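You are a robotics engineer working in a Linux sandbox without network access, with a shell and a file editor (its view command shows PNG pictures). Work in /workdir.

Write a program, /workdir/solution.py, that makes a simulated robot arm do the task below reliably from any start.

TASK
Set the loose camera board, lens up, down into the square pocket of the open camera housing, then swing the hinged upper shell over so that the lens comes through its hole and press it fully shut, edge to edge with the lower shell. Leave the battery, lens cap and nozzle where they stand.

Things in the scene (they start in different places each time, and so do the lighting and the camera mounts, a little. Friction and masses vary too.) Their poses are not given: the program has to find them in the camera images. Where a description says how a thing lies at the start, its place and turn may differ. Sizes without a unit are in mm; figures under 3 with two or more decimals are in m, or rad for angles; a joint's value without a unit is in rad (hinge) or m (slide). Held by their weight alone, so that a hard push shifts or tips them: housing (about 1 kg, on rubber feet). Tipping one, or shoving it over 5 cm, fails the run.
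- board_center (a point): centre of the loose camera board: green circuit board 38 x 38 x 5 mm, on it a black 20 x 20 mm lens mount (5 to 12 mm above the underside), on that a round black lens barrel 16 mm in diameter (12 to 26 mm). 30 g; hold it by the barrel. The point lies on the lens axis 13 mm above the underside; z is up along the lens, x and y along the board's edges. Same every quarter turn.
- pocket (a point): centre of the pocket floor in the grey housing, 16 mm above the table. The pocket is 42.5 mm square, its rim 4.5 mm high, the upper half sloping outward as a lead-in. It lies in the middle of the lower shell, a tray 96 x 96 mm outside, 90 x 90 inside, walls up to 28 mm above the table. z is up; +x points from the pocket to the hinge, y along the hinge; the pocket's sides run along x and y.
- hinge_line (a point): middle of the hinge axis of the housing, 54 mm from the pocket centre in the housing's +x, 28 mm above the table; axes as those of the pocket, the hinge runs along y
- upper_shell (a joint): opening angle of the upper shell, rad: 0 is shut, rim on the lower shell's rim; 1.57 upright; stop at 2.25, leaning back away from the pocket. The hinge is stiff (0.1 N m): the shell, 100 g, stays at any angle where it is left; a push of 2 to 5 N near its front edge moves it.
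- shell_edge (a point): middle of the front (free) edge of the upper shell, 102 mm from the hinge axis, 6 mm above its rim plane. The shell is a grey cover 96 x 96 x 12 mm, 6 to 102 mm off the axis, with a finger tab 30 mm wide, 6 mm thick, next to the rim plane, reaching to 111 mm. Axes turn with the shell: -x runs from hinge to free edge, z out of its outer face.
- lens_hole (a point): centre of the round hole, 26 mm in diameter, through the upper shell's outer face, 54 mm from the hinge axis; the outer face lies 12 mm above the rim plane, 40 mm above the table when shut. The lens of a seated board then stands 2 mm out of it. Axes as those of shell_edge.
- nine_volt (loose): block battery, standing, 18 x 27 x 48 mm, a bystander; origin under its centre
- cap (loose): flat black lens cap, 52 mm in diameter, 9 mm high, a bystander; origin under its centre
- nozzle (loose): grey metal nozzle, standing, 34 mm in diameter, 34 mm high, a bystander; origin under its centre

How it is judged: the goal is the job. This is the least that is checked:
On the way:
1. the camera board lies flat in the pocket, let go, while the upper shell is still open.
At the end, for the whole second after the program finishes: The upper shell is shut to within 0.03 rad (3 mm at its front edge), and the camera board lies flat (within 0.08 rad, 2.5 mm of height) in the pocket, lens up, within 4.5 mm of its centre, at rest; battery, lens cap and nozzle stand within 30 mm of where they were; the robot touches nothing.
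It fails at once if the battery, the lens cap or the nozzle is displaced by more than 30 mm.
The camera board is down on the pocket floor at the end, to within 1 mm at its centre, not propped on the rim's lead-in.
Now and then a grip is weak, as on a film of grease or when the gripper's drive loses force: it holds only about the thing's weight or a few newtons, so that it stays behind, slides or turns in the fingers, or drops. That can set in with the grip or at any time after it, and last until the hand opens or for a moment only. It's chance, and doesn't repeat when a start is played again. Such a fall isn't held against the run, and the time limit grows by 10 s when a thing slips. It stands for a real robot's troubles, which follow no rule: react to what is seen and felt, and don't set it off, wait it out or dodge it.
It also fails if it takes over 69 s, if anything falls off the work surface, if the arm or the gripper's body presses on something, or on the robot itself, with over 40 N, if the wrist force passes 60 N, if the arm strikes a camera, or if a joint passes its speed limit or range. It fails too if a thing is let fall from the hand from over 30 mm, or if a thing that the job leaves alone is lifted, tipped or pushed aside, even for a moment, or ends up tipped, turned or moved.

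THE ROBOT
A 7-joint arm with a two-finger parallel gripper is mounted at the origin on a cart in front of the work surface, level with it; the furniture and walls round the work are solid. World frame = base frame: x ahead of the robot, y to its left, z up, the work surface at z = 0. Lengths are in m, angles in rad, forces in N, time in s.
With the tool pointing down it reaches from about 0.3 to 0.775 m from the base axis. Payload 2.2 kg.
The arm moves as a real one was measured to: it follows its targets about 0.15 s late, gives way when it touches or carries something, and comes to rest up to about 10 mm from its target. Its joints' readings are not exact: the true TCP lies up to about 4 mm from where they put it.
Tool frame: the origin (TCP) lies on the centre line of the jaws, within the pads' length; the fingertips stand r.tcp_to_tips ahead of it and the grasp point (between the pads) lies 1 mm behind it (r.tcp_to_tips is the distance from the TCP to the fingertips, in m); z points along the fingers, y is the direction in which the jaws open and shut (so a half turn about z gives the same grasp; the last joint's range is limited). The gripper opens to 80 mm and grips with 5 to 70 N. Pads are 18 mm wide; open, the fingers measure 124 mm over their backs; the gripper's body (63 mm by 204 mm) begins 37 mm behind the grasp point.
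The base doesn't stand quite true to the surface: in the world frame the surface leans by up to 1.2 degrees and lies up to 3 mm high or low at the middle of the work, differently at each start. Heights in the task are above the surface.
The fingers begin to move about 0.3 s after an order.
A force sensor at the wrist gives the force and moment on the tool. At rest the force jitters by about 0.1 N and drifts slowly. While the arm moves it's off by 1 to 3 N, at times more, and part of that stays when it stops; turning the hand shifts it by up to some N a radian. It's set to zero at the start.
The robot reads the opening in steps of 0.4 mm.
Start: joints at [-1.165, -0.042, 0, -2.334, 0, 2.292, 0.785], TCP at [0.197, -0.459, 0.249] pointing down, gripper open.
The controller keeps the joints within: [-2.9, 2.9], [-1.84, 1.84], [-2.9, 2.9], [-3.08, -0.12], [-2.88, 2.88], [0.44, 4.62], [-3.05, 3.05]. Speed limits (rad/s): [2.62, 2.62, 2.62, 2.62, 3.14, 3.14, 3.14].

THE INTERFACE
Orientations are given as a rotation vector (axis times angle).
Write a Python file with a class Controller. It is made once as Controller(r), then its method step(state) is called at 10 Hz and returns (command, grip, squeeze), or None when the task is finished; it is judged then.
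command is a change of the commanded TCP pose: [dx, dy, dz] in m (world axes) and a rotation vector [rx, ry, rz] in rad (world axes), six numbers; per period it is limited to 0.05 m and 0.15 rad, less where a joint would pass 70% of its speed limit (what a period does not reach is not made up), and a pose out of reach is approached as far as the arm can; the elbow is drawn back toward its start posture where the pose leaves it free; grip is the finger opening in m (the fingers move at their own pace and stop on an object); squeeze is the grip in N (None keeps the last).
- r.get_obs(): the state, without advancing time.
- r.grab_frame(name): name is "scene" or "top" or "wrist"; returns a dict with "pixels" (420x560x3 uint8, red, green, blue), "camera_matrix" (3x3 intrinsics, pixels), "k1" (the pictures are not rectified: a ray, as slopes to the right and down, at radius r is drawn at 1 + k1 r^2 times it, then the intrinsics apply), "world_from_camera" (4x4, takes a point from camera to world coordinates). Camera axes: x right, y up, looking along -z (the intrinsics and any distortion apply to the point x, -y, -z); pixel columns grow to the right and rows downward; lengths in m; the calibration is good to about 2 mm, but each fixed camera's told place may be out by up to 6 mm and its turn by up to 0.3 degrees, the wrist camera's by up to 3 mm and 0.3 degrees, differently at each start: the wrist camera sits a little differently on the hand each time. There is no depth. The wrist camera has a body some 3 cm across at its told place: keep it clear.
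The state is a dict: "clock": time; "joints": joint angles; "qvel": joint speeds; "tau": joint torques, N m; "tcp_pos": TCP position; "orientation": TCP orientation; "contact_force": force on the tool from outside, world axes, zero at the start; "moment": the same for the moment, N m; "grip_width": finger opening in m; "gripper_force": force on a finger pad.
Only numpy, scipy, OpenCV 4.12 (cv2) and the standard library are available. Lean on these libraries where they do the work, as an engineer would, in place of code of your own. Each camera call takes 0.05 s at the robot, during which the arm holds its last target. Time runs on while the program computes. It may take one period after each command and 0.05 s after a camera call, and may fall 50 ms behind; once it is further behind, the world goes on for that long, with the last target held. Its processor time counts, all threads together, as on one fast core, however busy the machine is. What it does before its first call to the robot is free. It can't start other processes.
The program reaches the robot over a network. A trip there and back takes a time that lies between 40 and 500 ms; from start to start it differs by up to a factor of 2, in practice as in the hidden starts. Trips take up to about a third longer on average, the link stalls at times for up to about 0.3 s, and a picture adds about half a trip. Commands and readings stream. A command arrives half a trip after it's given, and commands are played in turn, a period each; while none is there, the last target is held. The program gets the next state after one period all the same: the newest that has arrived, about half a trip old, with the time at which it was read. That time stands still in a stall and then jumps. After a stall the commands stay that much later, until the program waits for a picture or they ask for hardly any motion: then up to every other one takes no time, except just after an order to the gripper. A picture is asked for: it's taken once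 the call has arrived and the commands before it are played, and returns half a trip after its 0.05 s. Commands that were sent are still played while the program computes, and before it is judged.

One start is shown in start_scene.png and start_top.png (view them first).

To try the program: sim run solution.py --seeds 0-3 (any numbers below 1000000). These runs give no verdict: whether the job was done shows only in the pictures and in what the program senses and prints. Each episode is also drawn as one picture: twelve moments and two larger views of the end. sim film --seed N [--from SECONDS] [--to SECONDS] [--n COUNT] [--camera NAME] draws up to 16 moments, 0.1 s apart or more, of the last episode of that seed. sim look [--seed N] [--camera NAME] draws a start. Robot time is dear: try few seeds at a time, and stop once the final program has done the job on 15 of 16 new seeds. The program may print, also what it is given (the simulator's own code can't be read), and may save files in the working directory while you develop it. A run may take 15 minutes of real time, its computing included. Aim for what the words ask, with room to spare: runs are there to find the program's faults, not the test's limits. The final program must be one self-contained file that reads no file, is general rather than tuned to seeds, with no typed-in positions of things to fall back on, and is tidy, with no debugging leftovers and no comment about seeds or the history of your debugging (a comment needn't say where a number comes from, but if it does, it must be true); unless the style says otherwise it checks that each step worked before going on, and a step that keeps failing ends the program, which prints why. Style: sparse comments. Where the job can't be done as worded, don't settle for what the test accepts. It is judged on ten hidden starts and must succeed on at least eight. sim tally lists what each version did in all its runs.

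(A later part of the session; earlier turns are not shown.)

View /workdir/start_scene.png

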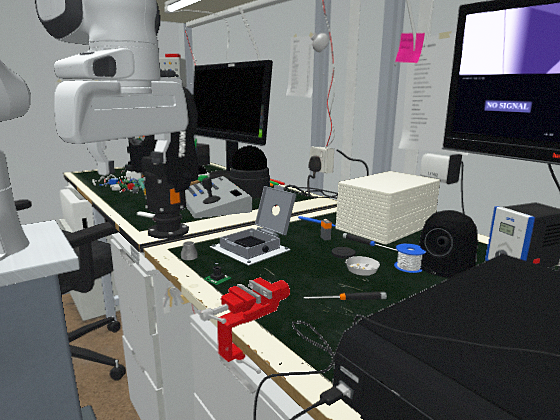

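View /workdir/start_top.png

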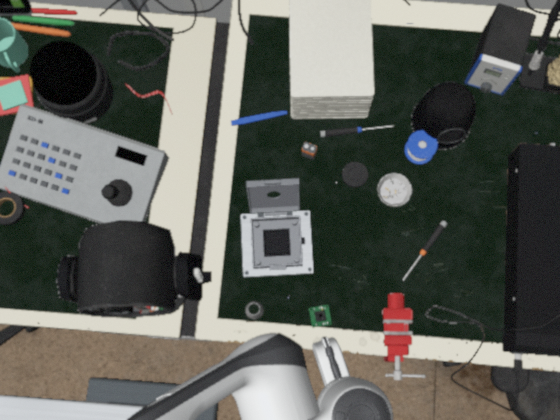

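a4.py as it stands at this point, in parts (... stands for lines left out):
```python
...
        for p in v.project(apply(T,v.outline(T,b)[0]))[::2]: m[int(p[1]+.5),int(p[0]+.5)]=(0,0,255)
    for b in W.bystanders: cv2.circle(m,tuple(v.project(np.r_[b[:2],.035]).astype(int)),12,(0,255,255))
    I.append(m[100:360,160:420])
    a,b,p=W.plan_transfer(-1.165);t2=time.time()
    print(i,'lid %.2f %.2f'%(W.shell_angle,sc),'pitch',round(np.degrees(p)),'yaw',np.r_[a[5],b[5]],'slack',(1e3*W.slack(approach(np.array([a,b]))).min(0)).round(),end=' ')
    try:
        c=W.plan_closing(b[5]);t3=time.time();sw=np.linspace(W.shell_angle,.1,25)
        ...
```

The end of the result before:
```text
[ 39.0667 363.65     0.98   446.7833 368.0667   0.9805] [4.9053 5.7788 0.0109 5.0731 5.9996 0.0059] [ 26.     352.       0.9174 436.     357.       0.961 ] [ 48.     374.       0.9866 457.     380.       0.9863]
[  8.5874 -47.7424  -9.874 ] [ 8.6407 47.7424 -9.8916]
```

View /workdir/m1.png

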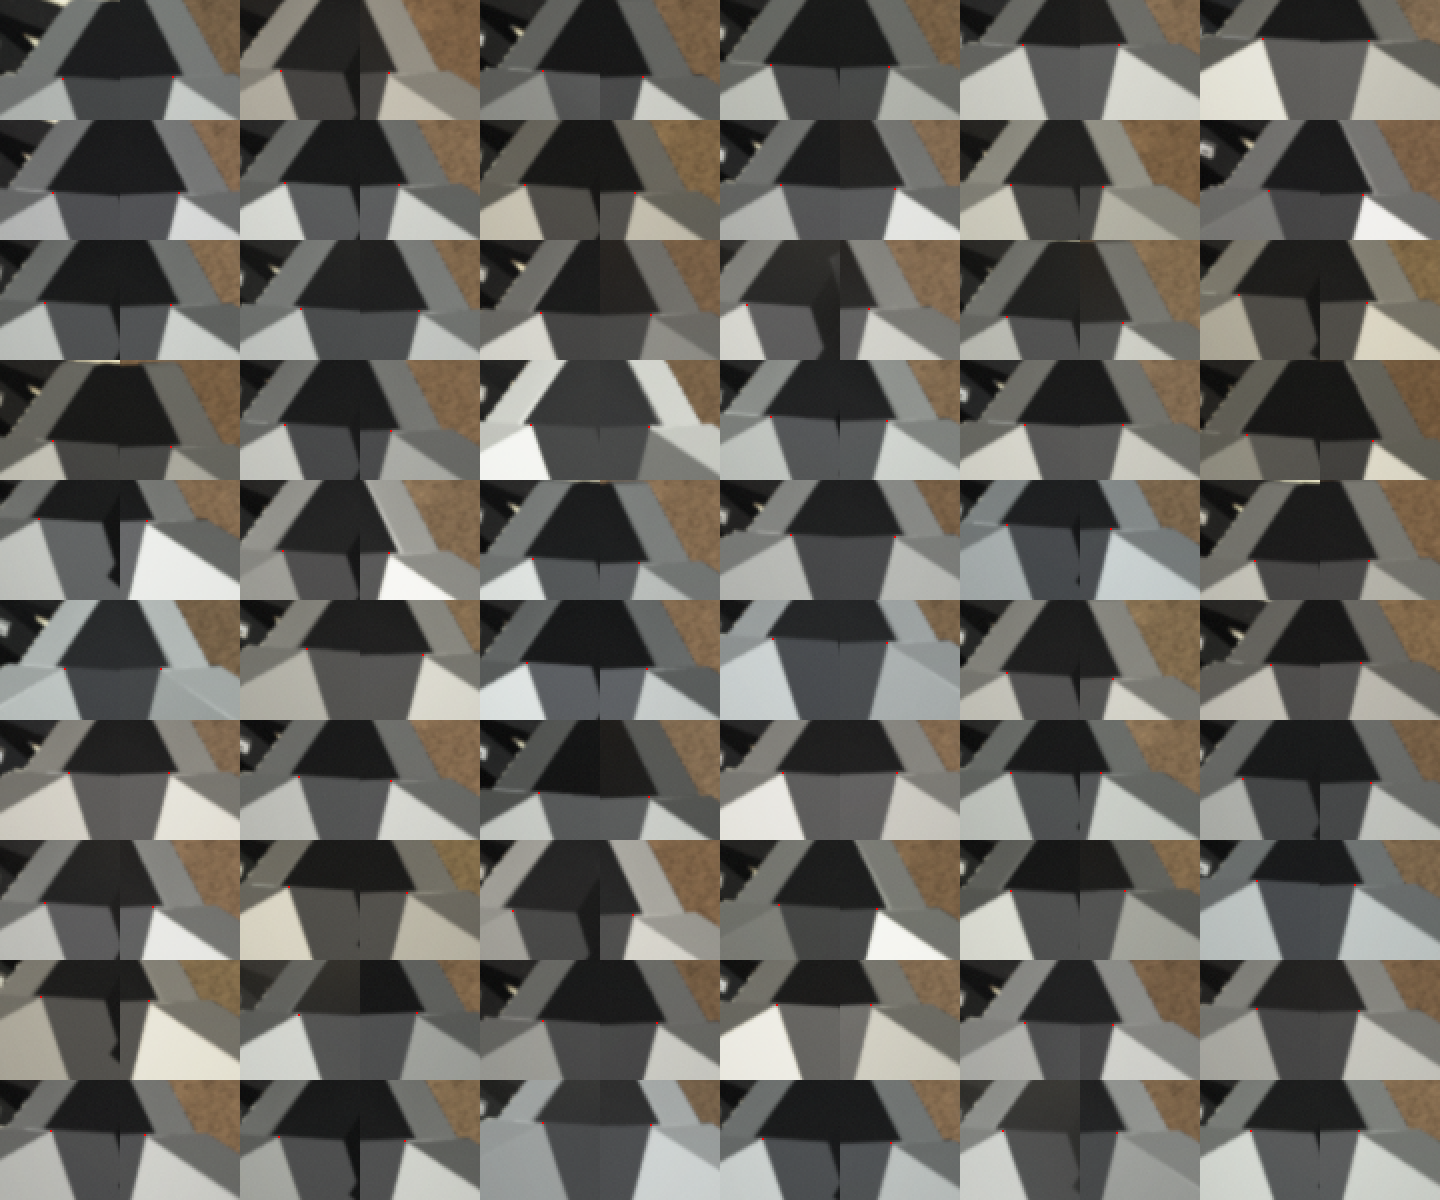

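```bash
cd /workdir; cat > ed1.py <<'E'
s=open('part1.py').read()
def rep(a,b):
    global s
    assert s.count(a)==1,(a,s.count(a)); s=s.replace(a,b)
def between(a,b,new):
    global s
    i=s.index(a);j=s.index(b,i);s=s[:i]+new+s[j:]
rep("import itertools\n","import itertools\nfrom collections import deque\n")
rep("[[-62, -68, 3], [62, 68, 3.5]]","[[-62, -68, 3.5], [62, 68, 4]]")
rep("[[-48, -48, 4], [48, 48, 28]]","[[-48, -48, 6], [48, 48, 28]]")
rep("[-25.4, -25.4, 7]","[-25.4, -25.4, 8.5]")
between("BODY = np.array(","# Spheres that cover a carried",'''BODY = np.array(
    [(x, y, -48, 12) for x in (-9, 9) for y in np.linspace(-90, 90, 12)]
    + [(0, y, -72, 25) for y in np.linspace(-79, 79, 8)]
    + [(0, y, -108, 31) for y in np.linspace(-70, 70, 6)]
    + [(0, 0, -145, 45), (80, 9, -84, 22), (50, 6, -48, 2)]) * MM
FINGERS = np.array([(0, s * y, z, r) for s in (-1, 1)
                    for y, z, r in ((23, -2, 10), (31, -26, 14))]) * MM
PAD_CORNER = np.array([8.6, 47.7, -9.9]) * MM
''')
rep("WANTED_SLACK = 16 * MM","PERIOD = 0.1\nWANTED_SLACK = 16 * MM")
rep('''def pose(position''','''class Retry(Failure):
    """A step that went wrong in a way that a fresh grasp may mend."""


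def pose(position''')
between("def yaw_of","def wrap",'''def yaw_of(T):
    return np.arctan2(T[..., 1, 0] - T[..., 0, 1], T[..., 0, 0] + T[..., 1, 1])


def tilt_of(T):
    return np.arccos(np.clip(T[..., 2, 2], -1, 1))


def levelled(T):
    """The pose without its tilt, if that is small enough to be noise."""
    return pose(T[:3, 3], (0, 0, yaw_of(T))) if tilt_of(T) < 0.07 else T


''')
between("def hand_matrix","# ---------------------------------------------------------------- vision",'''def hand_matrix(hands):
    T = np.zeros(hands.shape[:-1] + (4, 4))
    T[..., :3, :3], T[..., :3, 3], T[..., 3, 3] = hand_axes(hands), hands[..., :3], 1
    return T


def hand_from_matrix(T, near_yaw):
    upright = T * (1, -1, -1, 1)
    lean = unit(upright[..., [1, 0], 2] * (-1, 1)) * tilt_of(upright)[..., None]
    yaw = near_yaw + wrap(yaw_of(upright) - near_yaw)
    return np.concatenate([T[..., :3, 3], lean, yaw[..., None]], -1)


def same_quarter(T, like):
    turn = yaw_of(like) - yaw_of(T)
    return T @ pose(rotvec=(0, 0, turn - wrap(turn, np.pi / 2)))


''')
rep("return sample(image, self.project(grid))",'return sample(image, self.project(grid), "constant")')
rep('def sample(image, pixels):','def sample(image, pixels, mode="nearest"):')
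rep('order=1, mode="nearest")','order=1, mode=mode)')
between("def find_board","def find_bystanders",'''def find_board(view, height=0.0):
    def template(x, y):
        ring = np.maximum(x, y)
        green = (ring > MOUNT[1, 0]) & (ring < PCB[1, 0])
        return green / green.sum() - ~green / (~green).sum()
    plan = view.plan_view(np.clip(view.green, 12, 50), height + PCB[1, 2], 2 * MM, 16)
    yaws = np.radians(np.arange(-45, 45, 5))
    board, score = best_match(plan, height, 2 * MM, 16, template, yaws, cv2.TM_CCORR)
    return board if score > 3.5 else None


def refine_board(view, guess, occluders):
    """Fit a resting board, as lying level if that explains the picture."""
    board, support = fit_board(view, guess, (0.004, 0.004, 0.004, 0.01, 0.01, 0.1), occluders)
    if support < 0.9:
        for tilt in [(0, 0, 0), (0.3, 0, 0), (-0.3, 0, 0), (0, 0.3, 0), (0, -0.3, 0)]:
            other, share = fit_board(view, guess @ pose(rotvec=tilt), (0.006, 0.006, 0.008, 0.2, 0.2, 0.2), occluders)
            if share - 0.1 > support:
                board, support = other, share - 0.1
    return board, support


def wrist_camera_shift(view):
    """How far the camera sits from its told place, by the open pads' corners; the view is in the tool frame."""
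    v, u = np.mgrid[-14:15, -14:15]
    marks, found = PAD_CORNER * [(1, -1, 1), (1, 1, 1)], []
    for side, (column, row) in zip((-1, 1), view.project(marks).astype(int)):
        bearing = np.degrees(np.arctan2(v, side * u))
        shades = np.select([bearing >= 107 - 3 * side, bearing > 50], [0.5, 1], 0).astype("f4")
        mask = ((bearing > 50) | (bearing < -115)).astype("u1")
        window = np.log(cv2.getRectSubPix(view.grey, (69, 69), (int(column), int(row))) + 10)
        _, score, _, cell = cv2.minMaxLoc(cv2.matchTemplate(window, shades, cv2.TM_CCOEFF_NORMED, mask=mask))
        if not 0.8 < score <= 1:
            return np.zeros(3)
        found.append(np.add(cell, (column - 20, row - 20)))
    J = np.array([(view.project(marks - d) - view.project(marks)).ravel() / MM for d in MM * np.eye(3)]).T
    return np.linalg.lstsq(J, (found - view.project(marks)).ravel(), rcond=None)[0].clip(-3.5 * MM, 3.5 * MM)


''')
between("        ridges.append","# ---------------------------------------------------------------- planning",'''        ridges.append(np.minimum(abs(ring - inner), 15) + np.minimum(abs(ring - outer), 15)
                      + 2 * np.clip(ring - np.maximum(inner, outer), 0, 12))
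    nozzle = peak(np.mean(ridges, 0), 1.5 * MM, [*things, (pose((*battery, 0)), 0.04)])
    return np.array([[*battery, 0.02, 0.05], [*nozzle, 0.019, 0.034]])


''')
rep("def peak(score, step):","def peak(score, step, taken):")
rep("for T, radius in things:","for T, radius in taken:")
rep("""top.plan_view(copper, 0.04, 2 * MM, 0), 4), 2 * MM)
""","""top.plan_view(copper, 0.04, 2 * MM, 0), 4), 2 * MM, things)
    near = np.mgrid[-18:19, -18:19, 48:49].reshape(3, -1).T * MM + (*battery, 0)
    shade = sample(top.grey, top.project(near))
    battery = near[shade >= np.percentile(shade, 85), :2].mean(0)
""")
between("def arm_posture","    side = np.cross",'''def elbow_swivel(joints):
    return np.arcsin(np.sin(joints[1]) * np.sin(joints[2]))


def arm_posture(hands, axes, swivel=0.0):
    """Spheres covering wrist and forearm, and the least joint margin in rad."""
    upper, fore, crank = np.hypot(0.316, 0.0825), np.hypot(0.384, 0.0825), np.arctan2(0.0825, 0.384)
    shoulder = 0.333 * UP[:3]
    tool = axes[:, :, 2]
    head = hands[:, :3] - 0.211 * tool
    forearm = unit(head * (1, 1, 0)) - UP[:3]
    for _ in range(5):
        offset = unit(forearm - (forearm * tool).sum(1, keepdims=True) * tool)
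        wrist = head - 0.088 * offset
        span, along = np.linalg.norm(wrist - shoulder, axis=1), unit(wrist - shoulder)
        bend = crank + np.arccos(np.clip((fore ** 2 + span ** 2 - upper ** 2) / (2 * fore * span), -1, 1))
        left = unit(np.cross(UP[:3], along))
        elbow = np.cross(along, left) * np.cos(swivel) - left * np.sin(swivel)
        forearm = along * np.cos(bend)[:, None] - elbow * np.sin(bend)[:, None]
''')
rep("(side * np.cross(UP[:3], radial))","(side * left)")
rep("(0.05, 0.092, 0.038), (0.09, 0.087, 0.036),\n             (0.13, 0.078, 0.038), (0.18, 0.045, 0.052), (0.22, 0, 0.062), (0.29, 0, 0.062)]","(0.05, 0.09, 0.036), (0.09, 0.085, 0.034),\n             (0.13, 0.075, 0.036), (0.18, 0.045, 0.05), (0.23, 0, 0.06), (0.29, 0, 0.06)]")
between("def grasp_hand","def pushing_hand",'''def grasp_hand(board, turn, pitch):
    """The hand on the board's barrel, leaning away from its camera by `pitch`."""
    height = MOUNT[1, 2] + 0.002 + 0.0085 * abs(np.sin(pitch)) + 0.008 * np.cos(pitch)
    local = np.stack(np.broadcast_arrays(0, 0, height, pitch * np.sin(turn), -pitch * np.cos(turn), turn), -1)
    return hand_from_matrix(board @ hand_matrix(local), yaw_of(board) + turn)


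''')
rep("0.008 * (abs(normal[..., 0]) + abs(normal[..., 1]) + abs(normal[..., 2]))","abs(normal) @ (0.008, 0.012, 0.008)")
rep("PITCHES = np.radians([-20, -10, 0, 10, 20, 30, 40, 48])","PITCHES = np.radians(np.arange(-30, 56, 5))")
rep("np.arange(0, 90, 6)","np.arange(0, 90, 5)")
rep("    def slack(self",'''    def arm_gap(self, hands, swivel):
        centres, radii, _ = arm_posture(hands, hand_axes(hands), swivel)
        return (self.bench_gap(centres) - radii).min()

    def slack(self''')
rep("self.bench_gap(points) - 0.008]","self.bench_gap(points) - 0.004]")
rep("(arm - 0.008) * 0.6","(arm - 0.004) * 0.6")
between("    def grasp_table","    def plan_route",'''    def grasp_table(self, board):
        """Hand poses and their costs, indexed by turn on the board, pitch and quarter turn."""
        turn, pitch, quarter = np.meshgrid(self.TURNS, self.PITCHES, self.QUARTERS, indexing="ij")
        hands = grasp_hand(same_quarter(board, np.eye(4)), turn + quarter, pitch)
        return hands, crowding(self.slack(approach(hands)[::2]).min(0)) + pitch ** 2

    def seat(self):
        return self.housing @ pose((0, 0, POCKET_FLOOR))

    def free_spot(self):
        """The bare place on the mat with most room round it, for changing grip."""
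        places = np.mgrid[0.40:0.60:0.02, -0.50:-0.30:0.02, 0:1].reshape(3, -1).T
        things = np.vstack([self.bystanders[:, :2], self.housing[:2, 3], apply(self.housing, 1.5 * HINGE)[:2]])
        room = (cdist(places[:, :2], things) - np.r_[self.bystanders[:, 2], 0.09, 0.07]).min(1)
        room = np.minimum(room, bench_distance(places))
        hands = np.c_[places + 0.025 * UP[:3], np.zeros_like(places)]
        score = np.minimum(room, 0.06) + [min(self.arm_gap(hand[None], 0), 0.03) / 2 for hand in hands]
        best = np.argmax(np.where(room > 0.04, score, -1))
        return places[best] + self.housing[2, 3] * UP[:3] if room[best] > 0.04 else None

    def plan_transfer(self, yaw_now, may_regrasp):
        """Hand poses for taking the board and setting it down, and whether that is in the pocket."""
        picks, pick_cost = self.grasp_table(self.board)
        pick_cost += 0.1 * abs(picks[..., 5] - yaw_now)

        def cheapest(puts, put_cost):
            swing = abs(picks[..., :, None, 5] - puts[..., None, :, 5])
            cost = pick_cost[..., :, None] + put_cost[..., None, :] + 0.25 * swing
            turn, pitch, i, j = np.unravel_index(cost.argmin(), cost.shape)
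            return cost.min(), picks[turn, pitch, i], puts[turn, pitch, j]

        seats, seat_cost = self.grasp_table(self.seat())
        plans = [(*cheapest(seats, seat_cost), True)]
        if may_regrasp and plans[0][0] > self.REGRASP_COST and (spot := self.free_spot()) is not None:
            tables = self.grasp_table(pose(spot))
            for shift in range(len(self.TURNS)):
                rests, rest_cost = (np.roll(table, shift, 0) for table in tables)
                onward = self.REGRASP_COST + (rest_cost.min(2) + seat_cost.min(2)).min()
                plans.append((*cheapest(rests, rest_cost + onward), False))
        _, pick, put, in_pocket = min(plans, key=lambda plan: plan[0])
        if self.slack(approach(np.array([pick, put]))).min() < -2 * MM:
            raise Failure("no room for the hand at the board or at the pocket")
        return pick, put, in_pocket

    def plan_viewpoint(self, hand_now, mount):
        """A hand pose from which the wrist camera sees the whole housing."""
        yaw, pitch = np.mgrid[-3:3:0.2, -0.2:0.75:0.15].reshape(2, -1)
        hands = np.c_[np.zeros((len(yaw), 3)), pitch * np.sin(yaw), -pitch * np.cos(yaw), yaw]
        cameras = hand_matrix(hands) @ mount
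        eyes = apply(self.housing, np.array([0.02, 0, 0.04])) + 0.28 * cameras[:, :3, 2]
        hands[:, :3] = eyes - cameras[:, :3, 3]
        behind_shell = apply(np.linalg.inv(self.housing), eyes)[:, 0] > 0.02
        return hands[np.argmin(crowding(self.slack(hands) - 0.01) + travel_time(hands - hand_now) + 9 * behind_shell)]

''')
rep("    QUARTERS = np.arange(-4, 4) * np.pi / 2\n","    QUARTERS = np.arange(-3, 3) * np.pi / 2\n    REGRASP_COST = 8.0\n")
rep("""            i = np.argmin(travel_time(steps).sum(1) + 3 * length + crowding(slack))""","""            height = 20 * loaded * routes[..., 2].max(1)
            i = np.argmin(travel_time(steps).sum(1) + 3 * length + height + crowding(slack - 0.006))""")
rep("for scale in (1, 1, 0.6, 0.6, 0.3, 1.5, 1, 0.5, 0.3):\n            if slack > 0.75 * WANTED_SLACK:","for round_, scale in enumerate((1, 0.6, 0.4, 1, 0.3, 1.5, 1, 0.5, 0.3)):\n            if slack > 0.85 * WANTED_SLACK and round_ >= 3 * loaded:")
s+='''

# ---------------------------------------------------------------- control

class Controller:
    def __init__(self, r):
        self.robot = r
        self.space = Workspace()
        self.script = self.run()
        self.state = self.home = self.target = self.sent = None
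        self.told_mount = self.mount = None
        self.recent_targets = deque(maxlen=4)
        self.trim = np.zeros(6)
        self.opening = 0.08
        self.held = None  # the board's pose in the tool frame

    def step(self, state):
        self.state = state
        if self.home is None:
            self.home = self.target = self.sent = hand_from_matrix(self.tool(), 0)
        self.recent_targets.append(self.target)
        try:
            next(self.script)
        except StopIteration:
            return None
        except Failure as why:
            print(f"Stopped: {why}")
            return None
        before, self.sent = self.sent, self.target + self.trim
        turn = Rotation.from_matrix(hand_axes(self.sent) @ hand_axes(before).T).as_rotvec()
        return np.r_[self.sent[:3] - before[:3], turn], self.opening, SQUEEZE

    def run(self):
        yield from self.survey()
        yield from self.seat_board()
        yield from self.shut_shell()
        print("The board is seated and the shell is shut.")

    # Sensing

    def tool(self):
        return pose(self.state["tcp_pos"], self.state["orientation"])

    def hand(self):
        return hand_from_matrix(self.tool(), self.target[5])

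    def force(self):
        return np.array(self.state["contact_force"])

    def look(self):
        """A wrist picture, the tool pose it was taken at, and the fingers as occluders."""
        frame = self.robot.grab_frame("wrist")
        tool = frame["world_from_camera"] @ np.linalg.inv(self.told_mount)
        parts = np.array([[[-9, 0, -10], [9, 13, 8]], [[-11, 0, -40], [11, 26, -12]]]) * MM
        fingers = [apply(tool, (corners(part) + (0, self.state["grip_width"] / 2, 0)) * (1, side, 1))
                   for part in parts for side in (-1, 1)]
        return View({**frame, "world_from_camera": tool @ self.mount}), tool, fingers

    def update_housing(self, view, occluders):
        space = self.space
        shell = apply(shell_pose(space.housing, space.shell_angle), corners(SHELL))
        spread = (0.003, 0.003, 0.002, 0.004, 0.004, 0.02)
        housing, support = fit_housing(view, space.housing, spread, [*occluders, shell], (12, 8, 5, 3, 3))
        if support > 0.45:
            space.housing = housing
        return support > 0.45

    def update_held(self, view, tool, fingers):
        def fit(guess, spread):
            return fit_board(view, tool @ guess, spread, fingers)
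        board, support = fit(self.held, (0.002, 0.002, 0.0007, 0.01, 0.01, 0.1))
        if support < 0.75:
            for swing, turn in itertools.product((0, -0.3, 0.3), (0, -0.5, 0.5)):
                guess = pose(rotvec=(0, swing, 0)) @ self.held @ pose(rotvec=(0, 0, turn))
                other, share = fit(guess, (0.003, 0.003, 0.004, 0.1, 0.1, 0.3))
                if share - 0.1 > support:
                    board, support = other, share - 0.1
        if support > 0.45:
            self.held = np.linalg.inv(tool) @ board
        return support > 0.45

    def board_is_seated(self):
        local = np.linalg.inv(self.space.seat()) @ self.space.board
        inside = abs(apply(local, corners(PCB))[:, :2]).max() < POCKET_HALF + 0.7 * MM
        return inside and tilt_of(local) < 0.05 and abs(local[2, 3]) < 2.5 * MM

    # Moving

    def tick(self, gain=0.0):
        """One period; a gain trims away the arm's offset from where it was sent a lag ago."""
        if self.held is not None and self.state["grip_width"] < 0.01:
            self.held = None
            raise Retry("the board slipped out of the fingers")
        limit = np.repeat((0.02, 0.08), 3)
        self.trim = np.clip(self.trim + gain * (self.recent_targets[0] - self.hand()), -limit, limit)
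        yield

    def wait(self, seconds):
        for _ in range(round(seconds / PERIOD)):
            yield from self.tick()

    def follow(self, waypoints, speed=0.22, turn_rate=1.1, gain=0.0, force_limit=15.0):
        """Move smoothly through the waypoints; returns whether a contact cut the move short."""
        route = np.vstack([self.target, waypoints])
        times = np.r_[0, np.cumsum(travel_time(np.diff(route, axis=0), speed, turn_rate) + 1e-6)]
        clock = np.arange(-PERIOD, times[-1] + 3 * PERIOD, PERIOD)
        path = np.array([np.interp(clock, times, column) for column in route.T]).T
        path = ndimage.convolve1d(path, np.array([1, 2, 3, 2, 1]) / 9, axis=0, mode="nearest")
        free = self.force()
        for k, hand in enumerate(path):
            yield from self.wait_for_elbow(path[k:k + 2])
            if np.linalg.norm(self.force() - free) > force_limit:
                self.target = self.recent_targets[0]
                return True
            self.target = hand
            yield from self.tick(gain)
        return False

    def wait_for_elbow(self, hands):
        """Turning the hand swings the elbow aside for a while; let it return where room is short."""
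        for _ in range(15):
            swivel = elbow_swivel(self.state["joints"] + 0.3 * self.state["qvel"])
            gap = self.space.arm_gap(hands, swivel)
            if gap > 0.018 or gap > self.space.arm_gap(hands, 0) - 0.005:
                return
            yield from self.tick()

    def travel(self, goal):
        route = self.space.plan_route(self.target, goal, self.held is not None)
        self.trim = self.trim / 2
        if (yield from self.follow(route[1:])):
            raise Retry("the hand met something on its way")

    def settle(self, tolerance, patience=2.0):
        for k in range(round(patience / PERIOD)):
            error = abs(self.target - self.hand())
            if k >= 2 and error[:3].max() < tolerance and error[3:].max() < 15 * tolerance:
                return
            yield from self.tick(0.2)

    def set_jaws(self, opening):
        self.opening = opening
        ordered, widths = self.state["clock"], {}
        while self.state["clock"] < ordered + 2.5:
            yield from self.tick()
            widths[self.state["clock"]] = self.state["grip_width"]
            if self.state["clock"] > ordered + 0.85 and np.ptp(list(widths.values())[-3:]) < 0.5 * MM:
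                return

    # The job

    def survey(self):
        space = self.space
        frame = self.robot.grab_frame("wrist")
        self.told_mount = np.linalg.inv(self.tool()) @ frame["world_from_camera"]
        shift = wrist_camera_shift(View({**frame, "world_from_camera": self.told_mount}))
        self.mount = pose(shift) @ self.told_mount
        for _ in range(3):
            top = View(self.robot.grab_frame("top"))
            rough, board = find_housing(top), find_board(top)
            if board is None:
                board = find_board(View(self.robot.grab_frame("scene")))
            if rough is not None and board is not None:
                break
        else:
            raise Failure("the housing or the board is not to be seen")
        angles = np.arange(1.3, 2.3, 0.012)
        space.housing, space.shell_angle = rough, fit_shell_angle([top], rough, angles)[0]
        space.bystanders = find_bystanders(top, [(rough, 0.085), (board, 0.04)])

        self.opening = JAW_OPENING
        yield from self.travel(space.plan_viewpoint(self.target, self.mount))
        for _ in range(3):
            yield from self.wait(0.3)
            view, _, fingers = self.look()
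            space.housing, _ = fit_housing(view, space.housing, (0.01, 0.01, 0.004, 0.01, 0.01, 0.03), fingers)
            if self.update_housing(view, fingers):
                break
        else:
            raise Failure("the wrist camera can't make out the housing")
        space.shell_angle, _ = fit_shell_angle([view], space.housing, space.shell_angle + np.linspace(-0.1, 0.1, 41))

        # The two sightings of the housing give the top camera's offset.
        offset = space.housing[:3, 3] - rough[:3, 3]
        space.board = pose(offset) @ board
        space.bystanders[:, :2] += offset[:2]

    def seat_board(self):
        may_regrasp, problem = True, None
        for _ in range(6):
            try:
                pick, put, in_pocket = self.space.plan_transfer(self.target[5], may_regrasp)
                yield from self.pick_up(pick)
                yield from self.set_down(put, in_pocket)
                if in_pocket:
                    return
            except Retry as why:
                problem = why
                print(f"Trying again: {why}")
                yield from self.recover()
                if self.board_is_seated():
                    return
        raise Failure(f"the board could not be seated: {problem}")

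    def sight_board(self, search):
        space = self.space
        view, _, fingers = self.look()
        if np.linalg.norm(space.board[:2, 3] - space.housing[:2, 3]) < 0.04:
            self.update_housing(view, fingers)
        guess = find_board(view, space.board[2, 3]) if search else space.board
        if guess is None:
            raise Retry("the board is not where it was expected")
        shell = apply(shell_pose(space.housing, space.shell_angle), corners(SHELL))
        board, support = refine_board(view, same_quarter(guess, space.board), [*fingers, shell])
        if support < 0.5:
            raise Retry("the board does not show as lying lens up")
        space.board = board

    def pick_up(self, pick):
        space = self.space
        grip = np.linalg.inv(levelled(space.board)) @ hand_matrix(pick)

        def way_in():
            return approach(hand_from_matrix(levelled(space.board) @ grip, pick[5]))

        self.opening = JAW_OPENING
        yield from self.travel(way_in()[0])
        yield from self.settle(3 * MM)
        self.sight_board(search=True)
        if space.slack(way_in()).min() < min(space.slack(approach(pick)).min() - 4 * MM, 2 * MM):
            raise Retry("the board lies otherwise than it seemed")
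        blocked = yield from self.follow(way_in()[:2], 0.06, 0.5, 0.05, 8.0)
        if not blocked:
            yield from self.settle(1.5 * MM)
            self.sight_board(search=False)
            blocked = yield from self.follow(way_in()[1:], 0.02, 0.3, 0.15, 8.0)
        if blocked:
            raise Retry("the fingers met something beside the barrel")
        yield from self.settle(0.8 * MM)
        yield from self.set_jaws(0.0)
        if not 13 * MM < self.state["grip_width"] < 19 * MM:
            raise Retry("the fingers did not shut on the barrel")
        self.held = np.linalg.inv(self.tool()) @ space.board
        yield from self.follow(way_in()[1::-1], 0.06)

    def set_down(self, put, in_pocket):
        space = self.space
        goal = hand_matrix(put) @ self.held

        def aim():
            view, tool, fingers = self.look()
            if not self.update_held(view, tool, fingers):
                raise Retry("the board does not show in the fingers")
            if not in_pocket:
                place = pose((*goal[:2, 3], space.housing[2, 3]), (0, 0, yaw_of(goal)))
            else:
                board = [apply(tool @ self.held, corners(box)) for box in (PCB, BARREL)]
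                self.update_housing(view, fingers + board)
                place = same_quarter(space.seat(), hand_matrix(put) @ self.held)
            return approach(hand_from_matrix(place @ np.linalg.inv(self.held), put[5]))

        yield from self.travel(approach(put)[0])
        yield from self.settle(3 * MM)
        yield from self.follow(aim()[:2], 0.06, 0.5, 0.05, 8.0)
        for _ in range(3):
            yield from self.settle(1.2 * MM)
            _, above, down = aim()
            yield from self.follow(down + 0.008 * UP, 0.015, 0.3, 0.15, 8.0)
            yield from self.settle(0.7 * MM)
            yield from self.follow(down - 0.008 * UP, 0.012, 0.3, 0.15 * (1 - UP), 3.5)
            if not in_pocket or self.hand()[2] < down[2] + 2 * MM:
                break
            yield from self.follow(above, 0.03)
        else:
            raise Retry("the board catches on the pocket's rim")
        yield from self.let_go()
        self.sight_board(search=True)
        if in_pocket and not self.board_is_seated():
            raise Retry("the board does not lie flat in the pocket")

    def let_go(self):
        if self.held is not None:
            self.space.board, self.held = self.tool() @ self.held, None
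        yield from self.set_jaws(JAW_OPENING)
        yield from self.follow(approach(self.hand())[1::-1], 0.08)
        yield from self.wait(0.2)

    def recover(self):
        """Free the hand and find the board again."""
        space = self.space
        if self.held is not None:
            yield from self.follow(self.target - (self.target[2] - 0.015) * UP, 0.025, force_limit=4.0)
        if self.opening == 0 or self.target[2] < 0.055:
            yield from self.let_go()
        view, _, fingers = self.look()
        guesses = [find_board(view, space.housing[2, 3] + height) for height in (0, 0.02)]
        fits = [refine_board(view, guess, fingers) for guess in guesses if guess is not None]
        board, support = max(fits, key=lambda fit: fit[1], default=(None, 0))
        if support < 0.7:
            yield from self.travel(self.home)
            board = find_board(View(self.robot.grab_frame("top")))
            if board is None:
                board = find_board(View(self.robot.grab_frame("scene")))
            if board is None:
                raise Failure("the board is lost from sight")
            if abs((np.linalg.inv(space.housing) @ board)[:2, 3]).max() < TRAY[1, 0]:
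                board[2, 3] = POCKET_BLOCK[1, 2]
        space.board = board

    def shut_shell(self):
        space = self.space
        for _ in range(3):
            path = space.plan_closing(self.target[5])
            self.opening = 0.0
            yield from self.travel(path[0])
            yield from self.settle(3 * MM)
            if not (yield from self.follow(path[1:], 0.055, 0.5, 0.03, 18.0)):
                yield from self.wait(0.3)
                yield from self.follow(self.target - 0.03 * UP, 0.015, force_limit=8.0)
                yield from self.wait(0.3)
            yield from self.follow(approach(self.hand())[1::-1], 0.1, force_limit=40.0)
            self.opening, space.shell_angle = 0.08, 0.0
            yield from self.travel(space.plan_viewpoint(self.target, self.mount))
            yield from self.wait(0.3)
            view, _, fingers = self.look()
            views = [view, View(self.robot.grab_frame("scene"))]
            space.shell_angle, support = fit_shell_angle(views[:1], space.housing, np.arange(-0.05, 2.3, 0.01))
            if space.shell_angle < 0.03:
                return
        raise Failure("the shell does not shut")
'''
rep("picks, pick_cost = self.grasp_table(self.board)","picks, pick_cost = self.grasp_table(levelled(self.board))")
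open('solution.py','w').write(s)
E
python3 ed1.py
sed -i 's/from part1/from solution/; s/a,b,p=W.plan_transfer(-1.165)/a,b,p=W.plan_transfer(-1.165,True)/; s/round(np.degrees(p))/round(np.degrees(np.hypot(*a[3:5]))),"" if p else ("REGRASP",b[:2]),W.bystanders[1,:2]/' a4.py; OMP_NUM_THREADS=1 python3 a4.py | sed 's/close \[[^]]*\] \[[^]]*\]/close/'
```

```text
1.1014299392700195
0 lid 2.10 0.73 pitch 55  [ 0.36 -0.29] yaw [1.48 0.79] slack [12. 13.] close 16 6 routes 42/2.3s/z0.25 21/0.8s/z0.08 15/2.0s/z0.15 cpu [0.16 0.09 0.15 0.21]
1 lid 1.82 0.69 pitch 15  [ 0.4  -0.29] yaw [1.83 1.  ] slack [ 3. 12.] close 16 15 routes 15/2.7s/z0.27 15/1.1s/z0.15 14/0.9s/z0.17 cpu [0.15 0.08 0.14 0.2 ]
2 lid 2.01 0.73 pitch 55  [ 0.4  -0.23] yaw [0.35 0.84] slack [21.  9.] close 21 9 routes 45/1.5s/z0.25 17/0.9s/z0.08 18/2.0s/z0.16 cpu [0.14 0.08 0.13 0.17]
3 lid 1.85 0.74 pitch 20  [ 0.36 -0.24] yaw [-1.92 -2.65] slack [16. 18.] close 15 15 routes 27/2.0s/z0.25 23/1.5s/z0.19 14/1.0s/z0.17 cpu [0.13 0.08 0.14 0.2 ]
4 lid 1.97 0.72 pitch 20  [ 0.37 -0.26] yaw [2.18 2.49] slack [16.  2.] close 19 8 routes 45/2.8s/z0.25 20/1.2s/z0.09 19/0.9s/z0.16 cpu [0.15 0.18 0.13 0.19]
5 lid 2.12 0.79 pitch 35  [ 0.4  -0.24] yaw [1.31 0.54] slack [15. 21.] close 22 13 routes 23/2.2s/z0.27 22/1.3s/z0.17 19/1.2s/z0.15 cpu [0.13 0.07 0.12 0.2 ]
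6 lid 1.85 0.61 pitch 50  [ 0.38 -0.27] yaw [-0.    0.96] slack [14. 13.] close 24 12 routes 20/1.4s/z0.25 20/1.1s/z0.08 19/1.4s/z0.17 cpu [0.12 0.07 0.13 0.18]
7 lid 1.95 0.77 pitch 30  [ 0.53 -0.36] yaw [1.22 0.59] slack [ 2. 12.] close 18 15 routes 8/3.1s/z0.33 9/1.5s/z0.18 17/1.1s/z0.16 cpu [0.15 0.16 0.12 0.17]
8 lid 1.97 0.70 pitch 30  [ 0.35 -0.27] yaw [1.4  0.98] slack [17. 21.] close 13 13 routes 35/2.2s/z0.25 22/0.8s/z0.09 13/1.0s/z0.16 cpu [0.13 0.07 0.13 0.18]
9 lid 1.82 0.70 pitch 45  [ 0.41 -0.28] yaw [0.35 1.15] slack [ 7. 15.] close 15 15 routes 22/2.4s/z0.26 22/1.6s/z0.17 14/1.1s/z0.17 cpu [0.13 0.07 0.14 0.19]
10 lid 2.10 0.73 pitch 50  [ 0.4  -0.29] yaw [0.52 0.8 ] slack [10. 14.] close 13 6 routes 46/1.6s/z0.25 24/0.8s/z0.08 12/2.1s/z0.15 cpu [0.14 0.08 0.14 0.19]
11 lid 2.00 0.72 pitch 25  [ 0.35 -0.26] yaw [1.22 2.46] slack [21.  3.] close 15 11 routes 54/2.0s/z0.25 17/1.5s/z0.09 14/1.2s/z0.17 cpu [0.15 0.08 0.15 0.22]
12 lid 2.07 0.77 pitch 35  [ 0.36 -0.25] yaw [1.48 0.3 ] slack [11. 19.] close 18 7 routes 20/3.1s/z0.27 20/1.5s/z0.12 18/1.1s/z0.16 cpu [0.14 0.08 0.13 0.19]
13 lid 2.12 0.77 pitch 35  [ 0.36 -0.23] yaw [1.75 0.61] slack [10. 22.] close 16 9 routes 18/2.5s/z0.25 18/1.2s/z0.13 16/1.5s/z0.15 cpu [0.13 0.08 0.14 0.18]
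14 lid 1.83 0.69 pitch 50  [ 0.35 -0.25] yaw [0.17 1.21] slack [ 9. 17.] close 16 15 routes 9/1.9s/z0.25 11/1.1s/z0.08 13/1.4s/z0.17 cpu [0.13 0.08 0.14 0.24]
15 lid 1.95 0.59 pitch 25  [ 0.4  -0.28] yaw [1.66 2.73] slack [17.  2.] close 23 10 routes 29/2.4s/z0.25 19/1.0s/z0.12 19/0.9s/z0.16 cpu [0.13 0.16 0.14 0.19]
16 lid 2.06 0.76 pitch 35  [ 0.38 -0.27] yaw [1.48 0.85] slack [11. 16.] close 17 10 routes 15/2.4s/z0.25 15/1.4s/z0.09 17/1.5s/z0.15 cpu [0.14 0.08 0.14 0.2 ]
17 lid 1.83 0.64 pitch 45  [ 0.38 -0.26] yaw [0.7  0.86] slack [21. 13.] close 18 12 routes 58/1.7s/z0.25 22/0.5s/z0.09 17/1.2s/z0.17 cpu [0.14 0.09 0.15 0.2 ]
18 lid 1.86 0.76 pitch 15  [ 0.4  -0.28] yaw [-1.48 -2.65] slack [5. 9.] close 19 14 routes 19/2.1s/z0.25 18/1.7s/z0.16 18/2.3s/z0.17 cpu [0.15 0.08 0.15 0.2 ]
19 lid 2.09 0.73 pitch 30  [ 0.34 -0.25] yaw [3.14 0.3 ] slack [ 1. 10.] close 13 13 routes 11/3.9s/z0.27 11/2.8s/z0.17 13/1.2s/z0.15 cpu [0.14 0.19 0.13 0.18]
20 lid 1.94 0.66 pitch 35  [ 0.37 -0.25] yaw [ 2.09 -0.08] slack [12. 17.] close 22 9 routes 22/2.8s/z0.25 22/2.3s/z0.09 20/1.2s/z0.16 cpu [0.13 0.07 0.13 0.18]
21 lid 2.03 0.62 pitch 55  [ 0.36 -0.27] yaw [0.26 0.84] slack [21. 11.] close 12 9 routes 41/1.4s/z0.25 20/0.8s/z0.08 11/1.9s/z0.22 cpu [0.13 0.08 0.13 0.2 ]
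22 lid 1.98 0.76 pitch 20  [ 0.39 -0.25] yaw [1.75 0.71] slack [ 2. 19.] close 12 7 routes 14/2.5s/z0.27 14/1.5s/z0.15 12/1.2s/z0.16 cpu [0.14 0.18 0.15 0.21]
23 lid 1.95 0.69 pitch 55  [ 0.36 -0.28] yaw [0.   0.86] slack [17. 10.] close 14 11 routes 26/1.4s/z0.25 18/1.1s/z0.08 13/1.7s/z0.16 cpu [0.15 0.08 0.14 0.19]
24 lid 2.06 0.76 pitch 40  [ 0.39 -0.29] yaw [1.57 0.95] slack [11. 19.] close 14 15 routes 23/2.4s/z0.26 23/0.9s/z0.12 12/1.4s/z0.16 cpu [0.14 0.09 0.14 0.2 ]
25 lid 1.89 0.73 pitch 45  [ 0.36 -0.28] yaw [0.7  0.95] slack [12. 10.] close 16 12 routes 25/1.7s/z0.25 23/0.9s/z0.09 16/1.3s/z0.17 cpu [0.15 0.08 0.13 0.2 ]
26 lid 1.88 0.68 pitch 40  [ 0.4  -0.25] yaw [0.44 1.02] slack [18. 14.] close 14 13 routes 33/1.5s/z0.25 23/0.9s/z0.09 13/1.3s/z0.17 cpu [0.15 0.08 0.14 0.21]
27 lid 2.10 0.77 pitch 15 ('REGRASP', array([ 0.44, -0.48])) [ 0.33 -0.25] yaw [-0.61  0.  ] slack [ 8. 20.] close 22 13 routes 23/2.0s/z0.25 22/1.3s/z0.14 20/1.0s/z0.15 cpu [0.14 0.18 0.14 0.2 ]
28 lid 2.06 0.59 pitch 20  [ 0.38 -0.27] yaw [0.   2.37] slack [9. 2.] close 12 8 routes 20/1.2s/z0.25 2/2.1s/z0.10 12/1.3s/z0.22 cpu [0.15 0.18 0.14 0.21]
29 lid 1.89 0.72 pitch 0 ('REGRASP', array([ 0.4 , -0.46])) [ 0.35 -0.28] yaw [-1.92 -1.4 ] slack [17. 18.] close 14 13 routes 34/1.3s/z0.25 28/0.5s/z0.08 14/1.6s/z0.16 cpu [0.16 0.19 0.15 0.19]
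30 lid 2.00 0.67 pitch 45  [ 0.38 -0.25] yaw [-0.26  1.1 ] slack [13. 12.] close 14 11 routes 14/1.9s/z0.26 14/1.4s/z0.09 13/1.5s/z0.16 cpu [0.14 0.09 0.14 0.2 ]
31 lid 1.92 0.68 pitch 35  [ 0.37 -0.28] yaw [ 1.75 -0.03] slack [14. 15.] close 19 14 routes 18/2.5s/z0.27 20/1.8s/z0.12 17/1.2s/z0.16 cpu [0.14 0.09 0.16 0.21]
32 lid 1.95 0.75 pitch 25  [ 0.4  -0.26] yaw [-1.57 -2.66] slack [14. 20.] close 14 8 routes 20/1.4s/z0.25 20/1.4s/z0.10 13/2.2s/z0.22 cpu [0.16 0.09 0.15 0.2 ]
33 lid 1.95 0.71 pitch 40  [ 0.37 -0.25] yaw [0.87 0.87] slack [6. 8.] close 18 12 routes 25/2.1s/z0.25 21/1.6s/z0.16 17/1.7s/z0.22 cpu [0.15 0.08 0.15 0.22]
34 lid 2.10 0.64 pitch 20  [ 0.36 -0.28] yaw [-1.66 -2.17] slack [20. 14.] close 10 6 routes 42/1.1s/z0.25 18/0.7s/z0.09 9/1.9s/z0.21 cpu [0.16 0.09 0.16 0.21]
35 lid 2.06 0.72 pitch 25  [ 0.38 -0.26] yaw [0.79 0.74] slack [ 9. 18.] close 22 14 routes 20/2.1s/z0.27 20/1.3s/z0.18 19/1.1s/z0.16 cpu [0.17 0.1  0.16 0.19]
36 lid 1.86 0.66 pitch 50  [ 0.37 -0.27] yaw [0.09 0.89] slack [12. 13.] close 20 10 routes 23/1.3s/z0.25 13/1.0s/z0.08 12/1.5s/z0.17 cpu [0.14 0.09 0.15 0.23]
37 lid 1.85 0.69 pitch 30  [ 0.39 -0.25] yaw [0.52 0.93] slack [11. 21.] close 15 15 routes 23/2.0s/z0.27 21/1.3s/z0.18 13/1.0s/z0.17 cpu [0.14 0.08 0.15 0.21]
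38 lid 1.97 0.61 pitch 40  [ 0.36 -0.24] yaw [0.   1.05] slack [21. 14.] close 11 9 routes 32/1.2s/z0.25 24/1.1s/z0.09 11/1.3s/z0.16 cpu [0.14 0.08 0.14 0.19]
39 lid 2.03 0.77 pitch 20  [ 0.4  -0.24] yaw [-1.66 -2.93] slack [ 8. 13.] close 18 15 routes 18/1.8s/z0.25 13/1.6s/z0.17 13/2.7s/z0.16 cpu [0.14 0.08 0.14 0.2 ]
40 lid 2.04 0.78 pitch 30  [ 0.39 -0.25] yaw [1.31 0.56] slack [11. 20.] close 20 11 routes 20/2.3s/z0.27 20/1.1s/z0.13 18/1.3s/z0.16 cpu [0.13 0.08 0.15 0.23]
41 lid 2.00 0.68 pitch 35  [ 0.37 -0.25] yaw [1.75 1.19] slack [21. 14.] close 12 6 routes 58/2.5s/z0.25 20/0.9s/z0.09 11/1.3s/z0.16 cpu [0.16 0.09 0.15 0.22]
42 lid 1.95 0.63 pitch 40  [ 0.35 -0.26] yaw [1.31 1.09] slack [21. 16.] close 12 9 routes 67/2.1s/z0.25 26/0.6s/z0.09 12/1.5s/z0.16 cpu [0.16 0.09 0.16 0.22]
43 lid 1.95 0.67 pitch 30  [ 0.42 -0.27] yaw [-1.83 -2.03] slack [21. 14.] close 13 9 routes 31/1.0s/z0.25 18/1.0s/z0.09 13/2.2s/z0.16 cpu [0.15 0.09 0.16 0.21]
44 lid 2.00 0.72 pitch 20  [ 0.4 -0.2] yaw [-2.53 -2.03] slack [20. 15.] close 13 12 routes 32/1.2s/z0.25 21/0.6s/z0.09 13/2.0s/z0.16 cpu [0.14 0.09 0.16 0.21]
45 lid 2.03 0.66 pitch 35  [ 0.41 -0.24] yaw [0.52 1.18] slack [21. 14.] close 11 8 routes 56/1.5s/z0.25 20/1.1s/z0.09 10/1.3s/z0.16 cpu [0.16 0.09 0.15 0.22]
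46 lid 2.06 0.67 pitch 35  [ 0.39 -0.25] yaw [1.13 1.05] slack [21. 16.] close 8 5 routes 47/2.0s/z0.25 23/1.0s/z0.09 7/1.4s/z0.15 cpu [0.16 0.08 0.14 0.18]
47 lid 1.86 0.67 pitch 55  [ 0.4  -0.25] yaw [1.31 0.85] slack [13.  9.] close 19 12 routes 32/2.2s/z0.25 18/1.0s/z0.08 16/1.5s/z0.17 cpu [0.14 0.08 0.14 0.2 ]
48 lid 1.88 0.74 pitch 40  [ 0.38 -0.27] yaw [0.7  1.09] slack [18. 10.] close 16 13 routes 33/1.7s/z0.25 21/1.0s/z0.09 15/1.4s/z0.17 cpu [0.14 0.1  0.15 0.2 ]
49 lid 1.85 0.70 pitch 45  [ 0.4  -0.25] yaw [0.96 1.04] slack [14. 12.] close 16 14 routes 46/1.9s/z0.25 23/0.8s/z0.09 16/1.4s/z0.17 cpu [0.15 0.09 0.15 0.2 ]
50 lid 1.88 0.71 pitch 30  [ 0.35 -0.29] yaw [1.05 1.2 ] slack [17. 11.] close 15 13 routes 35/1.9s/z0.25 12/1.2s/z0.09 12/1.7s/z0.17 cpu [0.16 0.09 0.14 0.2 ]
51 lid 1.95 0.76 pitch 10  [ 0.41 -0.28] yaw [-1.4  -2.82] slack [ 6. 18.] close 18 12 routes 13/1.7s/z0.25 13/1.4s/z0.18 16/2.2s/z0.16 cpu [0.15 0.08 0.14 0.2 ]
52 lid 2.09 0.78 pitch 20  [ 0.38 -0.26] yaw [-1.75 -3.05] slack [13. 18.] close 22 10 routes 23/1.8s/z0.25 20/1.7s/z0.15 18/2.9s/z0.16 cpu [0.16 0.08 0.15 0.21]
53 lid 2.04 0.70 pitch 15  [ 0.41 -0.24] yaw [2.01 0.12] slack [11. 16.] close 13 9 routes 23/2.7s/z0.25 21/1.7s/z0.13 12/1.0s/z0.16 cpu [0.17 0.09 0.15 0.22]
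54 lid 2.09 0.67 pitch 35  [ 0.38 -0.25] yaw [0.7  1.01] slack [ 7. 18.] close 17 10 routes 27/2.0s/z0.25 18/1.4s/z0.17 16/1.5s/z0.15 cpu [0.15 0.09 0.15 0.2 ]
55 lid 1.97 0.73 pitch 40  [ 0.41 -0.26] yaw [1.13 0.33] slack [14. 19.] close 18 13 routes 14/3.0s/z0.32 21/1.4s/z0.13 16/1.2s/z0.16 cpu [0.14 0.09 0.14 0.21]
56 lid 1.89 0.65 pitch 35  [ 0.39 -0.24] yaw [0.17 1.03] slack [21. 16.] close 14 9 routes 36/1.3s/z0.25 22/0.9s/z0.09 13/1.4s/z0.16 cpu [0.15 0.08 0.15 0.2 ]
57 lid 1.92 0.70 pitch 45  [ 0.41 -0.26] yaw [1.05 0.93] slack [20. 11.] close 20 10 routes 39/2.0s/z0.25 20/0.9s/z0.09 18/1.3s/z0.16 cpu [0.14 0.09 0.15 0.19]
58 lid 2.07 0.77 pitch 40  [ 0.43 -0.23] yaw [1.48 0.22] slack [15. 18.] close 22 14 routes 17/2.3s/z0.26 17/1.8s/z0.11 19/1.2s/z0.16 cpu [0.13 0.08 0.14 0.21]
59 lid 2.09 0.73 pitch 20 ('REGRASP', array([ 0.46, -0.5 ])) [ 0.36 -0.29] yaw [2.88 2.88] slack [ 2. 15.] close 13 10 routes 14/3.6s/z0.27 13/1.8s/z0.17 13/1.1s/z0.15 cpu [0.16 0.19 0.16 0.22]
```

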